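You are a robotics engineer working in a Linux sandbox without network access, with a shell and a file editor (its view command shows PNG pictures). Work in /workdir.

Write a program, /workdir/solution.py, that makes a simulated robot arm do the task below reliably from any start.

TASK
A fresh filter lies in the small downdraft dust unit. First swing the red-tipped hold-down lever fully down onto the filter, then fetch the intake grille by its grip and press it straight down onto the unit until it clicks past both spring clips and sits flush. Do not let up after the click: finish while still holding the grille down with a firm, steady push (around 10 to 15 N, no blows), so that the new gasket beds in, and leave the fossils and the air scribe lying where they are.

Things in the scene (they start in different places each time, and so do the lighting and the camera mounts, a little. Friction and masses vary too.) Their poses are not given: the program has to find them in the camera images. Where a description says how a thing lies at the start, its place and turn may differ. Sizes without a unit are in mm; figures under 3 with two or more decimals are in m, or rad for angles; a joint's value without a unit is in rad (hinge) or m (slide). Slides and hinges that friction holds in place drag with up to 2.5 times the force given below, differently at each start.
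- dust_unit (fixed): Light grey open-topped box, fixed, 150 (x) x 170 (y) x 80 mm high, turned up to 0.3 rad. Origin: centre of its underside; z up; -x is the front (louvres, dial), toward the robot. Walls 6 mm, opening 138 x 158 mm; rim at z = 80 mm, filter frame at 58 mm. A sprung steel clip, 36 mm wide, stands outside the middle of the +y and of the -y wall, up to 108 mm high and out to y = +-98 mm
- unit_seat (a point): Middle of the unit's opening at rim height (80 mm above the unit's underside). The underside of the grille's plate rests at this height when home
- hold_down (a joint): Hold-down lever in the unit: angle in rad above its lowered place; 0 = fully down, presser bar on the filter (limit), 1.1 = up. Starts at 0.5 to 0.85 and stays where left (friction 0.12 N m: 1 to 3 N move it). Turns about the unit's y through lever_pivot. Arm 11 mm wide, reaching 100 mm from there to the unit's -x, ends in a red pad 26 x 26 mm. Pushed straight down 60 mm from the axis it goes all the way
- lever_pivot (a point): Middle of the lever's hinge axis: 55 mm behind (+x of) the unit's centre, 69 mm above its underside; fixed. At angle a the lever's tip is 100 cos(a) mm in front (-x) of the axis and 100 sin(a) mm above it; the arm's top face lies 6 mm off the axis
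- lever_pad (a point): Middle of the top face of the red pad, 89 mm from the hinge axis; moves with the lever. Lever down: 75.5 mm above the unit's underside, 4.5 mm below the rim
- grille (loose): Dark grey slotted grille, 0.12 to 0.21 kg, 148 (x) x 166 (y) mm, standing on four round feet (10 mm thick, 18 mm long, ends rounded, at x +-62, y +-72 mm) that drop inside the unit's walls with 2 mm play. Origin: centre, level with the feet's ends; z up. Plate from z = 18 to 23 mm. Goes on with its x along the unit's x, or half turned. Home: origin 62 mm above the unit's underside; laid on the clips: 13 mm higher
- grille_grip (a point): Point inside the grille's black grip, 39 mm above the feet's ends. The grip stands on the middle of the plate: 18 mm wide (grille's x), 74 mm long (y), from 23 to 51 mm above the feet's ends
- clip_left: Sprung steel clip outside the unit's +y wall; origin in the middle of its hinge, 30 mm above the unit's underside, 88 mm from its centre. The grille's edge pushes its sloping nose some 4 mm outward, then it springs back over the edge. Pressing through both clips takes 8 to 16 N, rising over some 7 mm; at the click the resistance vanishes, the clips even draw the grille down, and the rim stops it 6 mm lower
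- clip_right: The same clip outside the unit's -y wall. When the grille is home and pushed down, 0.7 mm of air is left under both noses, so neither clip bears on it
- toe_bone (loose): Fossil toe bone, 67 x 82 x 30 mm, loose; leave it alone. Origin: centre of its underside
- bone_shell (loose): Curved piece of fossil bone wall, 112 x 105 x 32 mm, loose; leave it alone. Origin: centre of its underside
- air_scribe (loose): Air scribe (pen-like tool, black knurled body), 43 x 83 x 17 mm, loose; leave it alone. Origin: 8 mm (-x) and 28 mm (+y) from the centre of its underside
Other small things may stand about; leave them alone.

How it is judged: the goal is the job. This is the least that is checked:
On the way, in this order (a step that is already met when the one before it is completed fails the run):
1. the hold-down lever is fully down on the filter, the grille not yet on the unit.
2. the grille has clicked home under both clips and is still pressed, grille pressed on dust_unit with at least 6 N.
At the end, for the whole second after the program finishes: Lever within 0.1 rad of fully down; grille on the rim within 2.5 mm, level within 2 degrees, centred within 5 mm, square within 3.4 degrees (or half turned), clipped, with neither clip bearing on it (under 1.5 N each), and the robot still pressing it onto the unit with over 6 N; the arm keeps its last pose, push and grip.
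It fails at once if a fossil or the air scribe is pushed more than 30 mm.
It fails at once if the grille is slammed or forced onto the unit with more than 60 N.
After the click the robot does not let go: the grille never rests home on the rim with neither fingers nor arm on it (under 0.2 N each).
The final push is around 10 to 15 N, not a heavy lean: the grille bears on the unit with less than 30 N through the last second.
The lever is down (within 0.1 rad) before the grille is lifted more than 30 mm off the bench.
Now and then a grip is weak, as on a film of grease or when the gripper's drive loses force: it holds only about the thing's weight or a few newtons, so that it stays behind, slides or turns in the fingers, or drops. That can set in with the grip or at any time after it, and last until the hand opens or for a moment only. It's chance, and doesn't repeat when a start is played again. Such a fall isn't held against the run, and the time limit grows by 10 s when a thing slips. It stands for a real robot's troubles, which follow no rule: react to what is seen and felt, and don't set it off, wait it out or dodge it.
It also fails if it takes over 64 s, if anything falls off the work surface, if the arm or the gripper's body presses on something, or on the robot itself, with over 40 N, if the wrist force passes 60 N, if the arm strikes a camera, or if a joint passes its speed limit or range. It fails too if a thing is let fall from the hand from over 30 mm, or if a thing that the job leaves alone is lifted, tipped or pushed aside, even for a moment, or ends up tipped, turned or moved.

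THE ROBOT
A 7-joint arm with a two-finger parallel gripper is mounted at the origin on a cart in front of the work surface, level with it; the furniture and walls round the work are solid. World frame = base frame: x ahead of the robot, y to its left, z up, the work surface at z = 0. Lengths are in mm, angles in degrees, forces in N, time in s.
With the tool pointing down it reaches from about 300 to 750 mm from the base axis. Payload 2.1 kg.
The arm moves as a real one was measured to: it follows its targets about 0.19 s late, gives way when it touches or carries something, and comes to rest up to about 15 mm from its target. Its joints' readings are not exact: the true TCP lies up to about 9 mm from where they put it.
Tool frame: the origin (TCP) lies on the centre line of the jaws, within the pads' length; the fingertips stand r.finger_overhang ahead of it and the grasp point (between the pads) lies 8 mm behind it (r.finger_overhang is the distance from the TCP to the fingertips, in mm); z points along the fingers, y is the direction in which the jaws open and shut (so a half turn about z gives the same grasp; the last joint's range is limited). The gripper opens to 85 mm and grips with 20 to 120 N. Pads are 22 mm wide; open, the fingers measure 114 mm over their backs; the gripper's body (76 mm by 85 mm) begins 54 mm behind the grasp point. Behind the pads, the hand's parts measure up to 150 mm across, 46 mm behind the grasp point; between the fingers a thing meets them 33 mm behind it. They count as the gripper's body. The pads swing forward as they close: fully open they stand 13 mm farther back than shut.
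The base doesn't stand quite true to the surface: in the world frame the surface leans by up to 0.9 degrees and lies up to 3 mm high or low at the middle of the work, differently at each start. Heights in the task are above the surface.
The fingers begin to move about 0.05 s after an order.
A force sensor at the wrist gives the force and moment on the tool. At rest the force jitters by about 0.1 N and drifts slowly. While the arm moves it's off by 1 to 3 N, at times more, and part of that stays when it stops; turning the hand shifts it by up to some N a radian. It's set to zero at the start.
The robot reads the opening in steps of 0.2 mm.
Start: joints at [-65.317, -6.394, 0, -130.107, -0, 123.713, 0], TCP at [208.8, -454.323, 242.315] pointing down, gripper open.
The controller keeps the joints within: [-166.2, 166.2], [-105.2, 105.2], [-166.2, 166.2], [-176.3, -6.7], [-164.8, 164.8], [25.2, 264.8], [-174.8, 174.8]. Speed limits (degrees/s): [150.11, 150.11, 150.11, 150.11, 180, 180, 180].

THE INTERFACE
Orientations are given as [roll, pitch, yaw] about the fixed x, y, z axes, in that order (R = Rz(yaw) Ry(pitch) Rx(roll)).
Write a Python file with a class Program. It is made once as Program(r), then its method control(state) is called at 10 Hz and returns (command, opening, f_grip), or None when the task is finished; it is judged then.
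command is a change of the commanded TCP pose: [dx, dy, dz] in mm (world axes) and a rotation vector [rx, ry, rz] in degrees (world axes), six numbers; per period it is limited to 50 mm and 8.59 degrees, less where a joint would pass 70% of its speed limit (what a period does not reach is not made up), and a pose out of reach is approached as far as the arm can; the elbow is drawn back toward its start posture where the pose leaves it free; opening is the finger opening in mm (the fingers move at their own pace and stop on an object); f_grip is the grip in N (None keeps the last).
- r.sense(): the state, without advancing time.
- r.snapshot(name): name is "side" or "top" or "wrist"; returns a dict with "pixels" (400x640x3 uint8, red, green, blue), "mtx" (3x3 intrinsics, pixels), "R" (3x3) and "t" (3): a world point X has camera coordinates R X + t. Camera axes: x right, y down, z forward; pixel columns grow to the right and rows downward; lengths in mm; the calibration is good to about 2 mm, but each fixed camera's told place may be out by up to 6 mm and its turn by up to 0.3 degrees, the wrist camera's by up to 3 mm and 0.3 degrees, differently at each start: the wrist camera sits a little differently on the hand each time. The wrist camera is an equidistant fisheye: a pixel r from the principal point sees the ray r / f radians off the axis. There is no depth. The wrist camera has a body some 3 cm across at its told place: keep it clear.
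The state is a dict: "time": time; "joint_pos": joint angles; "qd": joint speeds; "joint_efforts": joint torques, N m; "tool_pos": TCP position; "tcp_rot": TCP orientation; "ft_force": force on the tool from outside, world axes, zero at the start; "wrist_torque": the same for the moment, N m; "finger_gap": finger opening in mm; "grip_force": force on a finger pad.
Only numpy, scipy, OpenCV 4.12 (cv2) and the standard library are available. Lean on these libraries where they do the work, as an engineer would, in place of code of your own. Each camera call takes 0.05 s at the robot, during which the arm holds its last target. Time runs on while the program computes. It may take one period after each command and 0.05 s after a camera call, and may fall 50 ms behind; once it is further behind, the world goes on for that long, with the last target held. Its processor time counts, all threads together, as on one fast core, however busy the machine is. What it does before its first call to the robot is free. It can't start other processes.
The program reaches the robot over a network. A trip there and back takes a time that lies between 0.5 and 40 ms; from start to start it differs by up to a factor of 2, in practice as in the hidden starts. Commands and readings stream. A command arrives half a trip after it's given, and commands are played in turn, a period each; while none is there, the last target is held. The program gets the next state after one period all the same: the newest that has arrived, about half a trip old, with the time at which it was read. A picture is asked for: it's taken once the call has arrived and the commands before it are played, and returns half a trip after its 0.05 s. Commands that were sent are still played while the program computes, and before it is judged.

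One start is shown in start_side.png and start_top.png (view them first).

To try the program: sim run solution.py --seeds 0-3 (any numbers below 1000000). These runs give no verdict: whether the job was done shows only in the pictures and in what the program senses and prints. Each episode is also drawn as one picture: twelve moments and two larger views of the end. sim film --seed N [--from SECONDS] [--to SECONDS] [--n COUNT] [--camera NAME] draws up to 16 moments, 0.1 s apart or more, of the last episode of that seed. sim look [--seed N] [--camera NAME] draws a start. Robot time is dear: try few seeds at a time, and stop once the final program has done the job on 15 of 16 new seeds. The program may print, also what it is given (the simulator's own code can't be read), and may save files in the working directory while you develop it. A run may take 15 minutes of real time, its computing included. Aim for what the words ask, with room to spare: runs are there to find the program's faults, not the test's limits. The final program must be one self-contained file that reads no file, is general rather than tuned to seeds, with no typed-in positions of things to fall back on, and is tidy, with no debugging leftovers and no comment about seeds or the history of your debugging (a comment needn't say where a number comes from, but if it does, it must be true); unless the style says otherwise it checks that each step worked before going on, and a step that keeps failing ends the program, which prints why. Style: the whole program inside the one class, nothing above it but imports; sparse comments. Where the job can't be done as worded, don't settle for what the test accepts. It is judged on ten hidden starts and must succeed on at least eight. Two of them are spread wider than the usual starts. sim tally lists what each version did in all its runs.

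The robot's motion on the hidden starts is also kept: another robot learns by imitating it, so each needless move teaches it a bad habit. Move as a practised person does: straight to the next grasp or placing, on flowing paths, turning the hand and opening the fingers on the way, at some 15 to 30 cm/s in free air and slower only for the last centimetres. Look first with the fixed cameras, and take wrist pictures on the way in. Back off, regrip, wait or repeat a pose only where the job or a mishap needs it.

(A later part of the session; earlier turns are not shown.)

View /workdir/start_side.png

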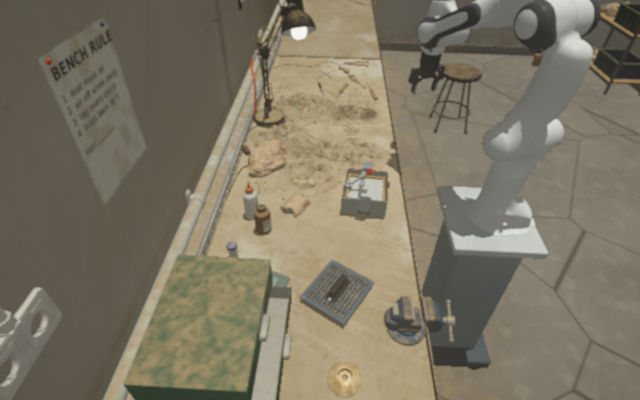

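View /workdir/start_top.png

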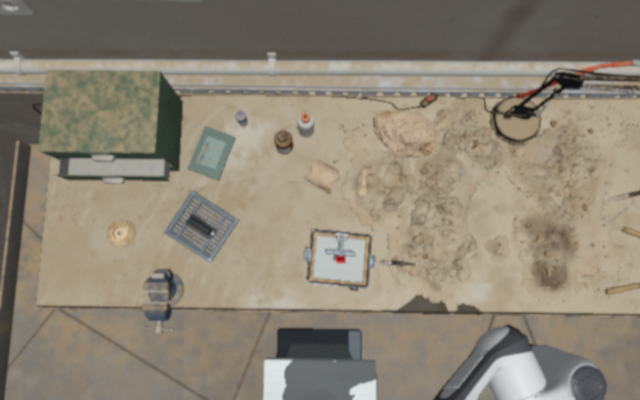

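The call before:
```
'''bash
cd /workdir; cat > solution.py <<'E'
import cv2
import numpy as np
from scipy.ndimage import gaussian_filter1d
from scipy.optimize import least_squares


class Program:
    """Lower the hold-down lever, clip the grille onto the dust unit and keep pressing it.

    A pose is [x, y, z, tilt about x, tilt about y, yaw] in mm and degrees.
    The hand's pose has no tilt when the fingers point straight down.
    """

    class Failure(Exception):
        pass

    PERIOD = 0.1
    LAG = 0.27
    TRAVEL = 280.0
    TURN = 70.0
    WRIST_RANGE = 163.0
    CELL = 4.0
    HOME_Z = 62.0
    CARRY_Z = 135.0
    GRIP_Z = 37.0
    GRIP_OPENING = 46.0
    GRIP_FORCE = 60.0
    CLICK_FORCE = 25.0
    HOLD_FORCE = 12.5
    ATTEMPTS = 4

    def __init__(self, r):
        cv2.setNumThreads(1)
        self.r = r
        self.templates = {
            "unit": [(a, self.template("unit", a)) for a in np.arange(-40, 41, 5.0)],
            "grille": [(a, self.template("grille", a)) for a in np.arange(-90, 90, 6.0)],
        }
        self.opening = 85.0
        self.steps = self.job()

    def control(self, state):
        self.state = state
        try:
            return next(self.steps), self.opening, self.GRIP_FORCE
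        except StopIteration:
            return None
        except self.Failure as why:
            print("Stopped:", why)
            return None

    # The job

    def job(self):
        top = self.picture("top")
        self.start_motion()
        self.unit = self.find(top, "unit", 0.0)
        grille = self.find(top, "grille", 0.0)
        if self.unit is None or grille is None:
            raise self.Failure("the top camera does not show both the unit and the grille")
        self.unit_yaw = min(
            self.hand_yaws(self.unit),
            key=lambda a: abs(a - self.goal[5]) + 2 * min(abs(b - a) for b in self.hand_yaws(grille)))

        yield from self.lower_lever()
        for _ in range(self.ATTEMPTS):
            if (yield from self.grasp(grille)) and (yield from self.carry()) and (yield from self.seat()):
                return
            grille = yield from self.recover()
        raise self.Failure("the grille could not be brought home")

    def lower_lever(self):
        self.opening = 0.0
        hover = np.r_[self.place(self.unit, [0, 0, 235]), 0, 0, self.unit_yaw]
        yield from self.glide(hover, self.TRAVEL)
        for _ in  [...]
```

```text
seed 2: ran (17.57 s, 0.28 s of it while the program computed)
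  peaks (forces smoothed over 0.04 s; joint_speed as a share of its limit): {'wrist_N': 31.45, 'joint_speed': 0.29}
  printed:
    /workdir/data/r_1799215259336764361.pkl ['lever 0.7000000000000001'] lower_lever@0.0 grasp@5.0 carry@8.6 seat@11.0 @16.2
    unit [485.3  -7.6  -5.3  -0.1  -1.2  -5.2] yaw -95 touch 3.6 inhand [ -2.2   2.3 -37.9   0.1   0.5  90. ] q7max 129
    end off [2.5 0.4 0.2 0.  1.3 0. ] F [-3.3 -1.9 11.7] rest [ 0.1 -0.1 -1.4] M [-0.65, 0.09, 0.0] shares [0.98, 1.0, 1.0, 1.0, 1.0, 1.0, 1.0, 1.0, 0.88]
seed 2 drawn, picture: /workdir/pics/film_4_2.png
1 run
 2.08 lower_lever/glide        H 398.5 -123.4  237.4   -1.1    0.0  -86.1 |e  54.2   65.9    0.0 |F   0.4    0.1   -0.3 |M  0.04 -0.01 -0.01 |g 0.0 0
 2.18 lower_lever/glide        H 412.5 -100.9  238.0   -1.4   -0.2  -87.7 |e  56.8   66.1   -1.3 |F   0.6    2.5   -0.3 |M  0.03 -0.02  0.00 |g 0.0 0
 2.28 lower_lever/arrive       H 427.8  -78.0  238.4   -1.3   -0.4  -89.4 |e  54.3   60.0   -2.4 |F   1.6   -0.5   -0.3 |M  0.01 -0.02  0.00 |g 0.0 0
 2.38 lower_lever/arrive       H 443.8  -54.4  238.4   -0.7   -0.7  -91.1 |e  47.3   47.4   -3.1 |F  -1.7   -0.2   -0.0 |M  0.04 -0.04  0.00 |g 0.0 0
 2.48 _lever/swing_lever/glide H 458.7  -32.6  237.9   -0.2   -0.7  -92.5 |e  37.1   30.3   -7.4 |F  -0.1    0.3    0.4 |M  0.05 -0.06 -0.00 |g 0.0 0
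 2.63 _lever/swing_lever/glide H 475.6  -10.4  236.1    0.5   -0.5  -94.0 |e  20.5    6.5  -14.1 |F   0.3    0.3    0.4 |M  0.09 -0.08 -0.01 |g 0.0 0
 2.73 _lever/swing_lever/glide H 482.3   -4.3  233.4    0.7   -0.3  -94.6 |e  13.5   -1.4  -24.1 |F   0.9    0.8   -0.6 |M  0.01 -0.07 -0.00 |g 0.0 0
 2.83 _lever/swing_lever/glide H 486.4   -2.3  228.3    0.8   -0.1  -95.0 |e   8.2   -5.4  -35.9 |F  -0.3    0.8   -0.1 |M  0.00 -0.07 -0.01 |g 0.0 0
 2.93 _lever/swing_lever/glide H 488.9   -3.4  220.5    0.8    0.0  -95.1 |e   4.3   -6.1  -44.9 |F  -0.2    0.9    0.4 |M -0.01 -0.05 -0.01 |g 0.0 0
 3.03 _lever/swing_lever/glide H 490.9   -6.0  209.3    0.7    0.0  -95.3 |e   0.5   -4.6  -48.3 |F   0.6   -0.2    1.5 |M -0.02 -0.07  0.00 |g 0.0 0
 3.13 _lever/swing_lever/glide H 491.0   -8.8  193.9    0.7    0.1  -95.4 |e  -1.2   -2.1  -45.0 |F   0.5   -0.4    0.9 |M -0.04 -0.05 -0.01 |g 0.0 0
 3.23 _lever/swing_lever/glide H 489.5  -10.7  176.7    0.6    0.3  -95.4 |e  -2.0    0.1  -37.2 |F   0.5   -2.1   -0.6 |M -0.06 -0.05  0.00 |g 0.0 0
 3.33 _lever/swing_lever/glide H 487.5  -11.5  160.6    0.6    0.4  -95.3 |e  -2.8    1.6  -27.6 |F   0.8   -1.1   -0.1 |M -0.05 -0.06  0.01 |g 0.0 0
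 3.43 _lever/swing_lever/glide H 485.5  -11.3  147.4    0.6    0.5  -95.3 |e  -4.5    2.0  -20.4 |F  -0.2    0.4   -0.3 |M -0.03 -0.06  0.00 |g 0.0 0
 3.53 _lever/swing_lever/glide H 483.5  -10.4  137.6    0.5    0.6  -95.2 |e  -6.7    1.6  -16.3 |F   0.2   -0.1    4.0 |M -0.09  0.20  0.01 |g 0.0 2
 3.63 _lever/swing_lever/glide H 482.4  -10.0  133.2    0.3    0.3  -95.1 |e  -9.6    1.6  -17.8 |F  -1.1   -0.7    5.3 |M -0.04  0.26  0.01 |g 0.0 2
 3.73 _lever/swing_lever/glide H 480.9   -9.6  130.2    0.1    0.1  -95.1 |e -11.9    1.5  -20.8 |F  -1.2   -0.9    5.6 |M -0.09  0.30  0.01 |g 0.0 2
 3.83 _lever/swing_lever/glide H 477.6   -9.1  125.7   -0.0   -0.0  -95.1 |e -11.5    1.1  -22.8 |F  -1.2   -0.0    5.5 |M -0.03  0.25 -0.00 |g 0.0 2
 3.93 _lever/swing_lever/glide H 473.9   -8.6  120.5   -0.1   -0.2  -95.0 |e -10.3    0.7  -24.3 |F   1.0    0.3    4.0 |M  0.03 -0.16  0.00 |g -0.0 2
 4.03 _lever/swing_lever/glide H 470.8   -8.1  115.2   -0.2   -0.5  -95.0 |e  -9.1    0.2  -25.8 |F   1.8   -0.2    3.0 |M  0.06 -0.28  0.00 |g -0.0 2
 4.13 lower_lever/swing_lever  H 468.1   -7.7  109.4   -0.3   -0.7  -95.0 |e  -7.7   -0.3  -25.1 |F   0.6    0.0    3.3 |M  0.13 -0.31 -0.00 |g -0.0 2
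 4.23 lower_lever/swing_lever  H 465.7   -7.3  103.1   -0.3   -0.7  -95.0 |e  -6.2   -0.8  -22.2 |F   1.0    0.7    3.3 |M  0.18 -0.36 -0.02 |g -0.0 2
 4.33 lower_lever/swing_lever  H 464.0   -7.0   96.8   -0.2   -0.6  -95.0 |e  -5.2   -1.3  -17.6 |F   1.9    0.8    2.7 |M  0.22 -0.41 -0.01 |g -0.0 2
 4.43 lower_lever/swing_lever  H 462.9   -6.8   91.4   -0.1   -0.5  -95.0 |e  -4.5   -1.7  -12.3 |F   1.3    0.6    2.9 |M  0.24 -0.45 -0.00 |g -0.0 2
 4.53 lower_lever/swing_lever  H 462.4   -6.8   87.6    0.0   -0.4  -95.0 |e  -4.5   -2.1   -9.7 |F   1.1    0.9    3.2 |M  0.27 -0.50 -0.01 |g -0.0 2
 4.63 lower_lever/swing_lever  H 462.2   -6.7   85.6    0.1   -0.3  -95.0 |e  -4.9   -2.3   -8.9 |F   1.9    1.0    3.2 |M  0.33 -0.57 -0.01 |g -0.0 2
 4.73 lower_lever/swing_lever  H 462.1   -6.7   85.0    0.0   -0.3  -95.0 |e  -5.4   -2.5   -9.5 |F   2.2    1.0    3.4 |M  0.35 -0.58 -0.01 |g -0.0 2
 4.83 lower_lever/swing_lever  H 462.1   -6.7   84.8   -0.0   -0.3  -95.0 |e  -6.0   -2.8  -10.5 |F   2.2    1.3    3.4 |M  0.38 -0.59 -0.01 |g -0.0 2
 4.93 lower_lever/swing_lever  H 462.0   -6.7   84.4   -0.0   -0.3  -95.0 |e  -6.6   -3.0  -11.3 |F   2.0    1.3    3.3 |M  0.41 -0.59 -0.01 |g -0.0 2
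 5.03 grasp/glide              H 462.0   -6.7   84.2   -0.1   -0.3  -95.0 |e  -6.6   -3.0   -6.0 |F   0.3    1.4    8.1 |M  0.44 -0.13 -0.00 |g -0.0 4
 5.19 grasp/glide              H 462.0   -6.8   84.1   -0.1   -0.2  -94.9 |e  -6.6   -3.0    4.2 |F   0.2    1.6   10.0 |M  0.53 -0.01 -0.01 |g -0.0 5
 5.29 grasp/glide              H 462.1   -6.8   84.3   -0.1   -0.3  -94.9 |e  -7.3   -3.2   18.4 |F   0.6    1.8    5.9 |M  0.55 -0.17 -0.01 |g -0.0 3
 5.39 grasp/glide              H 462.2   -6.9   84.5   -0.2   -0.3  -94.9 |e  -8.1   -3.3   38.4 |F   0.0    0.7    0.2 |M  0.10 -0.05 -0.00 |g -0.0 0
 5.49 grasp/glide              H 461.1   -8.6   86.1   -0.3   -0.1  -95.1 |e  -5.5    5.6   51.9 |F  -0.3    0.2   -1.1 |M  0.00 -0.05 -0.00 |g 0.0 0
 5.59 grasp/glide              H 458.9  -11.0   93.8   -0.5    0.3  -95.4 |e   0.4   22.3   54.3 |F  -1.1    0.7   -0.8 |M -0.04 -0.03 -0.00 |g 6.0 0
 5.69 grasp/glide              H 458.8  -10.8  108.8   -0.7    0.4  -95.6 |e   6.2   43.0   44.3 |F   0.5   -1.0   -1.1 |M -0.09 -0.02  0.01 |g 20.7 0
 5.79 grasp/glide              H 461.0   -4.4  126.5   -0.8    0.1  -95.3 |e  11.4   64.3   26.6 |F   0.3   -0.6   -0.0 |M -0.09 -0.02  0.00 |g 35.8 0
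 5.89 grasp/glide              H 464.5    9.1  141.2   -0.7   -0.4  -94.9 |e  15.4   78.7   11.9 |F   0.6   -3.1    1.1 |M -0.10 -0.01  0.01 |g 46.0 0
 5.99 grasp/glide              H 469.0   30.3  149.8   -0.7   -0.8  -94.6 |e  18.7   85.4    3.1 |F   0.2   -0.8   -0.2 |M -0.06 -0.05  0.01 |g 46.0 0
 6.09 grasp/glide              H 473.1   57.7  153.7   -0.6   -1.1  -94.5 |e  23.1   85.9   -1.5 |F  -1.7   -1.4    0.7 |M -0.03 -0.01  0.01 |g 46.0 0
 6.19 grasp/glide              H 477.5   87.8  155.1   -0.2   -1.1  -94.6 |e  27.9   83.4   -3.8 |F  -0.6    0.1    0.2 |M -0.00  0.00 -0.00 |g 46.0 0
 6.29 grasp/glide              H 483.0  118.0  155.2    0.3   -0.9  -94.9 |e  32.1   80.7   -4.7 |F   0.1   -0.2   -0.2 |M  0.01  0.01  0.01 |g 46.0 0
 6.39 grasp/glide              H 490.0  146.6  154.8    0.7   -0.7  -95.2 |e  35.0   79.5   -5.0 |F  -0.8    0.3   -1.7 |M -0.02  0.00  0.00 |g 46.0 0
 6.49 grasp/glide              H 498.5  173.6  154.0    0.9   -0.4  -95.4 |e  36.2   80.0   -5.0 |F   0.6    0.1    0.8 |M -0.03 -0.03 -0.01 |g 46.0 0
 6.59 grasp/glide              H 507.8  200.1  153.2    0.9   -0.1  -95.6 |e  34.3   74.1   -7.9 |F   0.1   -1.3   -0.6 |M -0.04 -0.03  0.00 |g 46.0 0
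 6.69 grasp/glide              H 517.3  226.8  152.4    0.9    0.1  -95.8 |e  29.8   61.0  -13.5 |F   0.3    0.3   -1.4 |M -0.03 -0.07  0.00 |g 46.0 0
 6.79 grasp/glide              H 525.9  252.9  150.6    0.9    0.3  -95.9 |e  24.2   41.7  -21.1 |F   1.6    1.4    0.4 |M  0.02 -0.08  0.00 |g 46.0 0
 6.89 grasp/glide              H 532.5  274.7  146.4    0.9    0.5  -95.9 |e  18.4   19.8  -29.1 |F   0.5    0.7    2.0 |M  0.07 -0.07 -0.01 |g 46.0 0
 6.99 grasp/glide              H 537.7  289.0  138.7    0.9    0.6  -96.0 |e  14.2    5.0  -32.7 |F   0.6    0.2    0.6 |M  0.10 -0.11 -0.01 |g 46.0 0
 7.14 grasp/glide              H 540.8  294.6  121.9    0.3    1.4  -96.1 |e  11.9   -1.2  -26.5 |F   1.8    0.3    0.5 |M  0.04 -0.09 -0.01 |g 46.0 0
 7.24 grasp/glide              H 541.6  292.4  111.9   -0.2    1.9  -96.3 |e  12.3    0.4  -26.4 |F   0.3   -0.5    0.6 |M -0.01 -0.09  0.00 |g 46.0 0
 7.34 grasp/glide              H 543.1  289.9  102.8   -0.5    2.0  -96.4 |e  11.9    2.3  -26.8 |F  -1.1   -0.2   -0.0 |M -0.02 -0.09  0.00 |g 46.0 0
 7.44 grasp/glide              H 545.3  288.8   93.8   -0.5    1.8  -96.4 |e  10.3    3.5  -26.5 |F   0.0   -1.0    0.4 |M -0.02 -0.09 -0.01 |g 46.0 0
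 7.60 grasp/glide              H 548.3  288.9   79.9   -0.4    1.4  -96.5 |e   7.3    3.3  -20.0 |F   0.4   -0.5    0.4 |M -0.01 -0.07  0.01 |g 46.0 0
 7.70 grasp/glide              H 549.6  289.4   72.9   -0.2    1.2  -96.5 |e   5.5    3.0  -19.4 |F   0.0    0.1   -0.2 |M -0.01 -0.08 -0.00 |g 46.0 0
 7.80 grasp/glide              H 551.0  290.0   66.3   -0.1    0.9  -96.5 |e   3.1    2.9  -18.0 |F  -0.4   -0.2    0.7 |M -0.01 -0.08  0.01 |g 46.0 0
 7.90 grasp/glide              H 551.5  290.2   59.6   -0.0    0.6  -96.5 |e   1.6    2.9  -16.3 |F  -0.9   -0.9    0.2 |M -0.02 -0.07  0.01 |g 46.0 0
 8.00 grasp                    H 551.2  290.4   53.1   -0.0    0.4  -96.4 |e   1.0    2.8  -13.6 |F  -0.1   -0.1    0.6 |M -0.02 -0.07 -0.00 |g 46.0 0
 8.10 grasp                    H 550.4  290.7   47.3   -0.0    0.2  -96.3 |e   1.1    2.6  -10.3 |F   0.6   -0.2    1.1 |M -0.01 -0.06  0.01 |g 46.0 0
 8.20 grasp                    H 549.5  290.9   42.6   -0.1    0.1  -96.2 |e   1.4    2.4   -6.7 |F   0.0   -0.4    0.2 |M -0.01 -0.05  0.00 |g 46.0 0
 8.30 grasp                    H 548.8  290.8   38.9   -0.1   -0.0  -96.1 |e   2.1    2.4   -3.1 |F  -0.2    0.2    0.0 |M -0.01 -0.04  0.00 |g 46.0 0
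 8.40 grasp                    H 548.4  290.6   36.7   -0.2   -0.1  -96.1 |e   2.5    2.6   -0.8 |F   0.3   -0.0   -0.2 |M -0.01 -0.04 -0.00 |g 40.2 0
 8.50 grasp                    H 548.2  290.2   35.7   -0.3   -0.2  -96.0 |e   2.7    3.0    0.2 |F  -0.5   -0.3    0.9 |M -0.01  0.15  0.00 |g 25.3 0
 8.60 carry/bring/glide        H  38.5  303.6  -59.9    0.3    0.9   -0.9 |e   2.0    3.0    3.5 |F  -0.1    0.0    1.4 |M  0.00 -0.02  0.00 |g 17.0 61
 8.75 carry/bring/glide        H  38.7  303.5  -60.0    0.2    0.8   -0.8 |e   1.7    3.0   10.0 |F  -1.1   -0.7    3.8 |M -0.09  0.28 -0.01 |g 17.0 61
 8.85 carry/bring/glide        H  38.8  303.6  -59.9    0.2    0.8   -0.9 |e   1.6    3.0   19.5 |F  -0.2   -0.2    1.4 |M  0.04 -0.02  0.08 |g 17.0 61
 8.95 carry/bring/glide        H  38.8  303.8  -59.6    0.2    0.8   -1.1 |e   1.6    2.7   32.0 |F  -0.2   -0.1   -1.7 |M  0.01 -0.02  0.01 |g 17.0 60
 9.05 carry/bring/glide        H  39.4  304.3  -58.0    0.4    0.8   -1.3 |e   0.2   -0.6   44.0 |F  -0.3   -0.6   -2.1 |M -0.03 -0.02  0.00 |g 17.0 60
 9.15 carry/bring/glide        H  42.0  306.0  -52.1    0.7    0.4   -1.5 |e  -4.0   -7.5   52.7 |F   0.7   -0.9   -2.8 |M  0.00 -0.05  0.01 |g 17.0 60
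 9.25 carry/bring/glide        H  44.4  306.7  -41.6    0.9    0.0   -1.5 |e  -9.1  -16.2   57.7 |F   0.3    0.9   -2.5 |M  0.02 -0.02  0.01 |g 17.0 60
 9.35 carry/bring/glide        H  46.4  305.0  -27.2    0.8   -0.1   -1.5 |e -14.5  -25.6   59.8 |F   1.0    0.7   -1.1 |M  0.03 -0.02  0.01 |g 17.0 60
 9.45 carry/bring/glide        H  47.7  300.5  -10.7    0.7   -0.1   -1.3 |e -19.3  -32.2   59.6 |F   1.0    0.7   -1.4 |M  0.03 -0.05  0.00 |g 17.0 60
 9.55 carry/bring/glide        H  47.2  292.8    6.5    0.4   -0.5   -1.2 |e -23.0  -39.3   54.5 |F   1.4    0.2   -2.6 |M  0.03 -0.04 -0.00 |g 17.0 60
 9.71 carry/bring/glide        H  44.2  276.9   32.8    0.1   -0.4   -1.0 |e -23.8  -41.8   36.3 |F   1.5   -1.5   -0.9 |M -0.01 -0.04  0.01 |g 17.0 60
 9.81 carry/bring/glide        H  41.5  266.7   44.9    0.0   -0.3   -0.9 |e -26.0  -53.2   28.0 |F   0.5   -0.3   -2.1 |M  0.06 -0.02  0.00 |g 17.0 60
 9.91 carry/bring/glide        H  38.1  253.2   53.8   -0.1   -0.1   -0.8 |e -27.8  -64.4   19.2 |F   0.1   -0.0   -1.0 |M  0.09 -0.03  0.01 |g 17.0 60
10.01 carry/bring/glide        H  35.1  234.9   60.0   -0.2    0.1   -0.7 |e -29.3  -70.3   13.9 |F  -1.0    1.6    0.2 |M  0.10 -0.03  0.01 |g 17.0 60
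10.11 carry/bring/glide        H  31.4  211.4   63.3   -0.4    0.4   -0.6 |e -29.7  -71.4   12.0 |F   0.5   -0.4   -1.3 |M  0.08 -0.08 -0.01 |g 17.0 60
10.21 carry/bring/glide        H  26.4  184.5   64.4   -0.6    0.9   -0.6 |e -28.6  -69.3   12.4 |F  -0.4   -0.5   -1.5 |M  0.02 -0.07 -0.00 |g 17.0 60
10.31 carry/bring/glide        H  20.8  157.1   65.2   -0.8    1.5   -0.6 |e -26.5  -66.9   13.2 |F   0.7   -0.8   -2.3 |M -0.00 -0.08  0.00 |g 17.0 60
10.41 carry/bring/glide        H  15.2  130.6   66.5   -0.9    1.9   -0.5 |e -24.2  -65.5   13.2 |F  -0.5   -0.7   -1.8 |M  0.00 -0.07  0.01 |g 17.0 60
10.51 carry/bring/glide        H  10.8  105.3   68.3   -0.8    1.9   -0.4 |e -22.6  -65.1   12.3 |F   0.3    0.2   -1.3 |M  0.02 -0.08  0.01 |g 17.0 60
10.61 carry/bring/glide        H   6.9   80.5   70.2   -0.5    1.7   -0.3 |e -19.9  -59.0    8.7 |F   0.6   -0.5   -2.3 |M  0.01 -0.07 -0.01 |g 17.0 60
10.76 carry/bring/glide        H   1.2   45.1   72.5   -0.2    1.3   -0.3 |e -12.6  -36.4    1.9 |F   0.3   -0.4   -2.0 |M -0.14 -0.03  0.01 |g 17.0 60
10.86 carry/bring/glide        H  -2.0   28.1   73.2    0.0    1.0   -0.2 |e  -8.0  -26.0   -6.0 |F  -0.4   -1.3   -0.4 |M -0.06 -0.03  0.01 |g 17.0 60
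10.96 seat/enter/bring/glide   H  -4.7   14.7   71.9    0.1   -0.2   -0.1 |e  -2.6  -12.9  -13.8 |F  -0.0   -0.8   -0.3 |M -0.07 -0.02  0.01 |g 17.0 60
11.12 seat/enter/bring/glide   H  -7.8    0.9   65.1    0.3   -0.6    0.0 |e   3.8    0.6  -15.7 |F  -1.0   -0.7   -1.6 |M -0.11 -0.01  0.00 |g 17.0 60
11.22 seat/enter               H  -9.4   -1.2   60.9    0.3   -0.8    0.1 |e   8.0    3.2  -19.1 |F  -0.3   -0.4   -0.7 |M -0.06  0.01 -0.00 |g 17.0 60
11.32 seat/enter               H -10.0   -1.0   55.6    0.4   -1.0    0.2 |e  11.0    3.6  -19.1 |F  -0.9   -0.2   -1.1 |M -0.03  0.02  0.00 |g 17.0 60
11.42 seat/enter               H  -9.6   -0.9   48.6    0.4   -0.9    0.2 |e  12.6    3.8  -15.8 |F   0.7   -0.0   -0.7 |M -0.02 -0.04  0.00 |g 17.0 60
11.52 seat/enter               H  -9.4   -0.5   40.7    0.4   -0.7    0.1 |e  13.9    3.4   -9.8 |F   0.3   -0.3   -2.1 |M -0.03 -0.02 -0.01 |g 17.0 60
11.62 seat/enter               H  -9.6    0.3   33.4    0.3   -0.4    0.2 |e  15.7    2.3   -4.6 |F   0.2    0.1   -2.5 |M -0.01 -0.01  0.00 |g 17.0 60
11.72 seat/enter               H  -8.8    1.2   28.6    0.2   -0.2    0.3 |e  16.2    1.1   -1.8 |F   0.1    0.4   -1.5 |M -0.01 -0.02  0.00 |g 17.0 60
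11.82 seat/enter               H  -6.8    1.7   26.0    0.1   -0.1    0.3 |e  15.4    0.4    0.8 |F   0.2   -0.2   -1.3 |M  0.00 -0.04 -0.01 |g 17.0 60
11.92 seat/enter               H  -4.6    1.7   24.6    0.1   -0.1    0.3 |e  13.9    0.2    2.2 |F   0.1    0.1   -1.4 |M -0.00 -0.04  0.00 |g 17.0 60
12.02 seat/enter               H  -2.6    1.3   23.7    0.1   -0.0    0.3 |e  12.4    0.4    3.0 |F  -0.1   -0.1   -1.6 |M -0.00 -0.05 -0.00 |g 17.0 60
12.12 seat/enter               H  -0.9    0.8   23.3    0.0   -0.1    0.2 |e  10.9    0.9    1.4 |F   0.2   -0.1   -2.0 |M -0.01 -0.05  0.00 |g 17.0 60
12.22 seat/enter               H   0.4    0.4   23.2    0.0   -0.1    0.2 |e   9.7    1.3   -0.5 |F   0.4   -0.2   -1.5 |M -0.01 -0.05  0.00 |g 17.0 60
12.32 seat/enter               H   0.9    0.1   22.8    0.0   -0.1    0.1 |e   9.0    1.7   -2.2 |F   0.1   -0.1   -1.3 |M  0.00 -0.05  0.01 |g 17.0 60
12.42 seat/press               H   0.8   -0.1   21.7    0.0   -0.0    0.1 |e   8.8    1.9   -2.6 |F  -0.1    0.1   -1.3 |M -0.01 -0.04  0.01 |g 17.0 60
12.52 seat/press               H   0.8   -0.1   20.0   -0.0    0.0    0.1 |e   8.5    2.0   -2.4 |F   0.2   -0.7   -1.7 |M -0.01 -0.04  0.01 |g 17.0 60
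12.62 seat/press               H   0.8   -0.1   18.1   -0.0    0.0    0.1 |e   8.3    2.0   -2.0 |F   0.2   -0.6   -1.4 |M -0.00 -0.05  0.00 |g 17.0 60
12.72 seat/press               H   0.8   -0.1   16.2   -0.0    0.1    0.1 |e   8.0    2.0   -1.6 |F  -0.0   -1.4   -0.2 |M -0.30  0.01 -0.01 |g 17.0 60
12.82 seat/press               H   1.1   -0.9   15.1   -0.0    0.0    0.0 |e   7.4    3.0   -2.0 |F  -0.0   -0.0   -1.2 |M -0.05 -0.04 -0.00 |g 17.0 60
12.92 seat/press               H   1.4   -1.4   14.0   -0.0    0.0   -0.1 |e   6.9    3.9   -2.4 |F  -0.5   -0.7   -1.0 |M -0.17 -0.02 -0.00 |g 17.0 60
13.02 seat/press               H   1.7   -1.4   13.7   -0.0   -0.0   -0.1 |e   6.2    4.1   -3.6 |F  -0.8   -1.4    0.9 |M -0.34  0.19  0.03 |g 17.0 61
13.12 seat/press               H   1.7   -1.3   13.6   -0.0   -0.0   -0.1 |e   5.8    4.4   -5.0 |F  -0.9   -1.2    1.4 |M -0.29  0.23  0.04 |g 17.0 61
13.22 seat/press               H   2.0   -1.2   13.4    0.0   -0.1   -0.1 |e   5.5    4.4   -6.4 |F  -1.0   -1.4    2.0 |M -0.25  0.23  0.02 |g 17.0 61
13.32 seat/press               H   2.5   -1.0   13.1    0.0   -0.2   -0.0 |e   5.1    4.2   -7.6 |F  -0.9   -1.0    2.8 |M -0.23  0.25  0.02 |g 17.0 61
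13.42 seat/press               H   2.8   -0.8   12.8    0.0   -0.2   -0.0 |e   4.7    4.1   -8.7 |F  -1.7   -1.3    4.2 |M -0.22  0.41 -0.02 |g 17.0 61
13.52 seat/press               H   2.9   -0.8   12.6    0.0   -0.2   -0.0 |e   4.6    4.0  -10.0 |F  -2.0   -1.2    4.9 |M -0.22  0.52 -0.01 |g 17.0 61
13.62 seat/press               H   2.9   -0.7   12.4    0.0   -0.2   -0.0 |e   4.5    4.0  -11.3 |F  -2.3   -1.3    5.7 |M -0.18  0.60 -0.02 |g 17.0 61
13.72 seat/press               H   2.9   -0.7   12.0    0.0   -0.2   -0.0 |e   4.3    3.9  -12.4 |F  -2.6   -1.3    6.2 |M -0.18  0.70 -0.02 |g 17.0 61
13.82 seat/press               H   2.9   -0.6   11.4    0.1   -0.2   -0.0 |e   4.2    3.9  -13.4 |F  -2.9   -1.2    6.9 |M -0.16  0.78 -0.02 |g 17.0 61
13.92 seat/press               H   2.9   -0.6   10.9    0.1   -0.2   -0.0 |e   4.0    3.9  -14.4 |F  -3.1   -1.0    7.8 |M -0.17  0.86 -0.03 |g 17.0 62
14.02 seat/press               H   2.9   -0.6   10.5    0.1   -0.3   -0.0 |e   3.9    3.8  -15.4 |F  -3.5   -1.3    8.4 |M -0.15  0.91 -0.03 |g 17.0 62
14.12 seat/press               H   2.8   -0.6   10.0    0.1   -0.3   -0.0 |e   3.7    3.8  -16.5 |F  -3.4   -1.0    9.1 |M -0.14  0.96 -0.02 |g 17.0 62
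14.22 seat/press               H   2.8   -0.5    9.6    0.1   -0.4   -0.0 |e   3.5    3.8  -17.5 |F  -3.8   -1.0    9.8 |M -0.13  1.02 -0.02 |g 17.0 62
14.32 seat/press               H   2.8   -0.5    9.2    0.1   -0.4   -0.0 |e   3.3    3.7  -18.6 |F  -3.8   -0.8   10.6 |M -0.12  1.08 -0.01 |g 17.0 62
14.42 seat/press               H   2.8   -0.5    8.7    0.1   -0.5   -0.0 |e   3.1    3.7  -19.7 |F  -4.0   -1.0   11.4 |M -0.09  1.13 -0.00 |g 17.0 62
14.52 seat/press               H   2.8   -0.4    8.3    0.1   -0.5   -0.0 |e   2.8    3.7  -20.7 |F  -4.1   -1.3   11.2 |M -0.11  1.14 -0.01 |g 17.0 62
14.62 seat/press               H   2.6   -0.4    7.1    0.1   -0.6   -0.0 |e   2.9    3.7  -21.0 |F  -2.2   -1.0    5.9 |M -0.20  0.52  0.01 |g 17.0 61
14.72 seat/press               H   1.0   -0.7    0.0    0.1   -0.4   -0.0 |e   0.5    3.8  -12.4 |F -40.0    0.8  136.4 |M  0.21 10.20 -0.00 |g 17.0 84
14.82 seat/press               H   2.6   -0.3    0.4    0.1   -0.6   -0.0 |e  -1.3    3.5  -13.1 |F  -3.5   -0.4    9.4 |M -0.07  1.68  0.05 |g 17.0 62
14.92 seat/press               H   2.3   -0.3    0.4    0.1   -0.4   -0.0 |e  -1.1    3.5  -13.5 |F   0.3   -1.0    8.2 |M -0.29  0.13  0.04 |g 17.0 62
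15.02 seat/press               H   2.0   -0.4    0.3    0.1    0.1   -0.0 |e  -1.3    3.6  -13.7 |F  -3.2   -1.1    9.5 |M -0.32  0.33  0.01 |g 17.0 62
15.12 seat/press               H   1.9   -0.4    0.3    0.0    0.3   -0.0 |e  -1.5    3.6  -13.9 |F  -3.5   -0.9    9.5 |M -0.36  0.18  0.04 |g 17.0 62
15.22 seat/press               H   1.9   -0.4    0.3    0.0    0.3   -0.0 |e  -1.7    3.6  -14.1 |F  -3.5   -1.1    9.6 |M -0.39  0.16  0.03 |g 17.0 62
15.32 seat/press               H   1.9   -0.4    0.3    0.1    0.3   -0.0 |e  -1.9    3.6  -14.4 |F  -3.3   -1.0    9.5 |M -0.38  0.10  0.01 |g 17.0 62
15.42 seat/press               H   1.9   -0.4    0.3    0.1    0.3   -0.0 |e  -2.1    3.6  -14.6 |F  -3.2   -1.2    9.6 |M -0.42  0.09  0.01 |g 17.0 62
15.52 seat/press               H   1.9   -0.4    0.3    0.1    0.3   -0.0 |e  -2.3    3.6  -14.8 |F  -3.3   -1.3    9.9 |M -0.45  0.09  0.02 |g 17.0 62
15.62 seat/press               H   1.9   -0.4    0.3    0.1    0.3   -0.0 |e  -2.5    3.6  -14.9 |F  -3.3   -1.3    9.9 |M -0.48  0.10  0.02 |g 17.0 62
15.72 seat/press               H   1.9   -0.4    0.3    0.1    0.3   -0.0 |e  -2.7    3.6  -15.1 |F  -3.3   -1.5   10.0 |M -0.50  0.11  0.02 |g 17.0 62
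15.82 seat/press               H   1.8   -0.4    0.3    0.1    0.3   -0.0 |e  -2.8    3.6  -15.2 |F  -3.1   -1.3    9.9 |M -0.47  0.06  0.00 |g 17.0 62
15.92 seat/press               H   1.8   -0.3    0.3    0.1    0.3   -0.0 |e  -3.0    3.6  -15.4 |F  -3.2   -1.5   10.1 |M -0.54  0.03 -0.01 |g 17.0 62
16.02 seat/press               H   1.8   -0.3    0.3    0.1    0.3   -0.0 |e  -3.2    3.5  -15.5 |F  -3.1   -1.8   10.2 |M -0.58  0.05 -0.00 |g 17.0 62
16.12 seat/press               H   1.8   -0.3    0.3    0.1    0.3   -0.0 |e  -3.4    3.5  -15.6 |F  -3.2   -1.9   10.3 |M -0.63  0.04  0.00 |g 17.0 62
16.22                          H 484.3   -9.0   94.9   -0.5    0.3  -95.1 |e  -3.4    3.5  -15.6 |F  -3.2   -2.0   10.3 |M -0.66  0.04  0.01 |g 17.0 62
2.48 unit  487.3  -10.6   -6.0   -0.1   -1.1   -5.6 0.98 eye  464.9   42.5  369.0
5.03 unit  485.3   -7.6   -5.3   -0.1   -1.2   -5.2 1.00 eye  472.5   67.8  215.3
6.99 grille  547.6  291.1   -3.5    0.3    0.1   -6.3 1.00 eye  551.5  361.2  270.8
7.44 grille  546.7  291.1   -3.4    0.2    0.1   -6.2 1.00 eye  562.6  363.9  223.1
8.60 grille  551.1  291.3   -2.3    0.3   -0.3   -6.0 1.00 eye  560.2  365.3  166.5
9.55 grille  557.3  279.8   64.3    0.3   -1.7   -6.4 1.00 eye  564.2  353.6  233.2
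10.61 grille  496.7   72.2  127.0   -0.5    0.6   -5.5 1.00 eye  509.1  148.4  294.5
10.96 grille  479.3    7.7  128.5    0.0   -1.4   -5.3 1.00 eye  488.2   82.0  297.0
16.22 grille  486.6   -7.3   56.9    0.1    0.1   -5.1 0.88 eye  496.3   66.4  225.3
```

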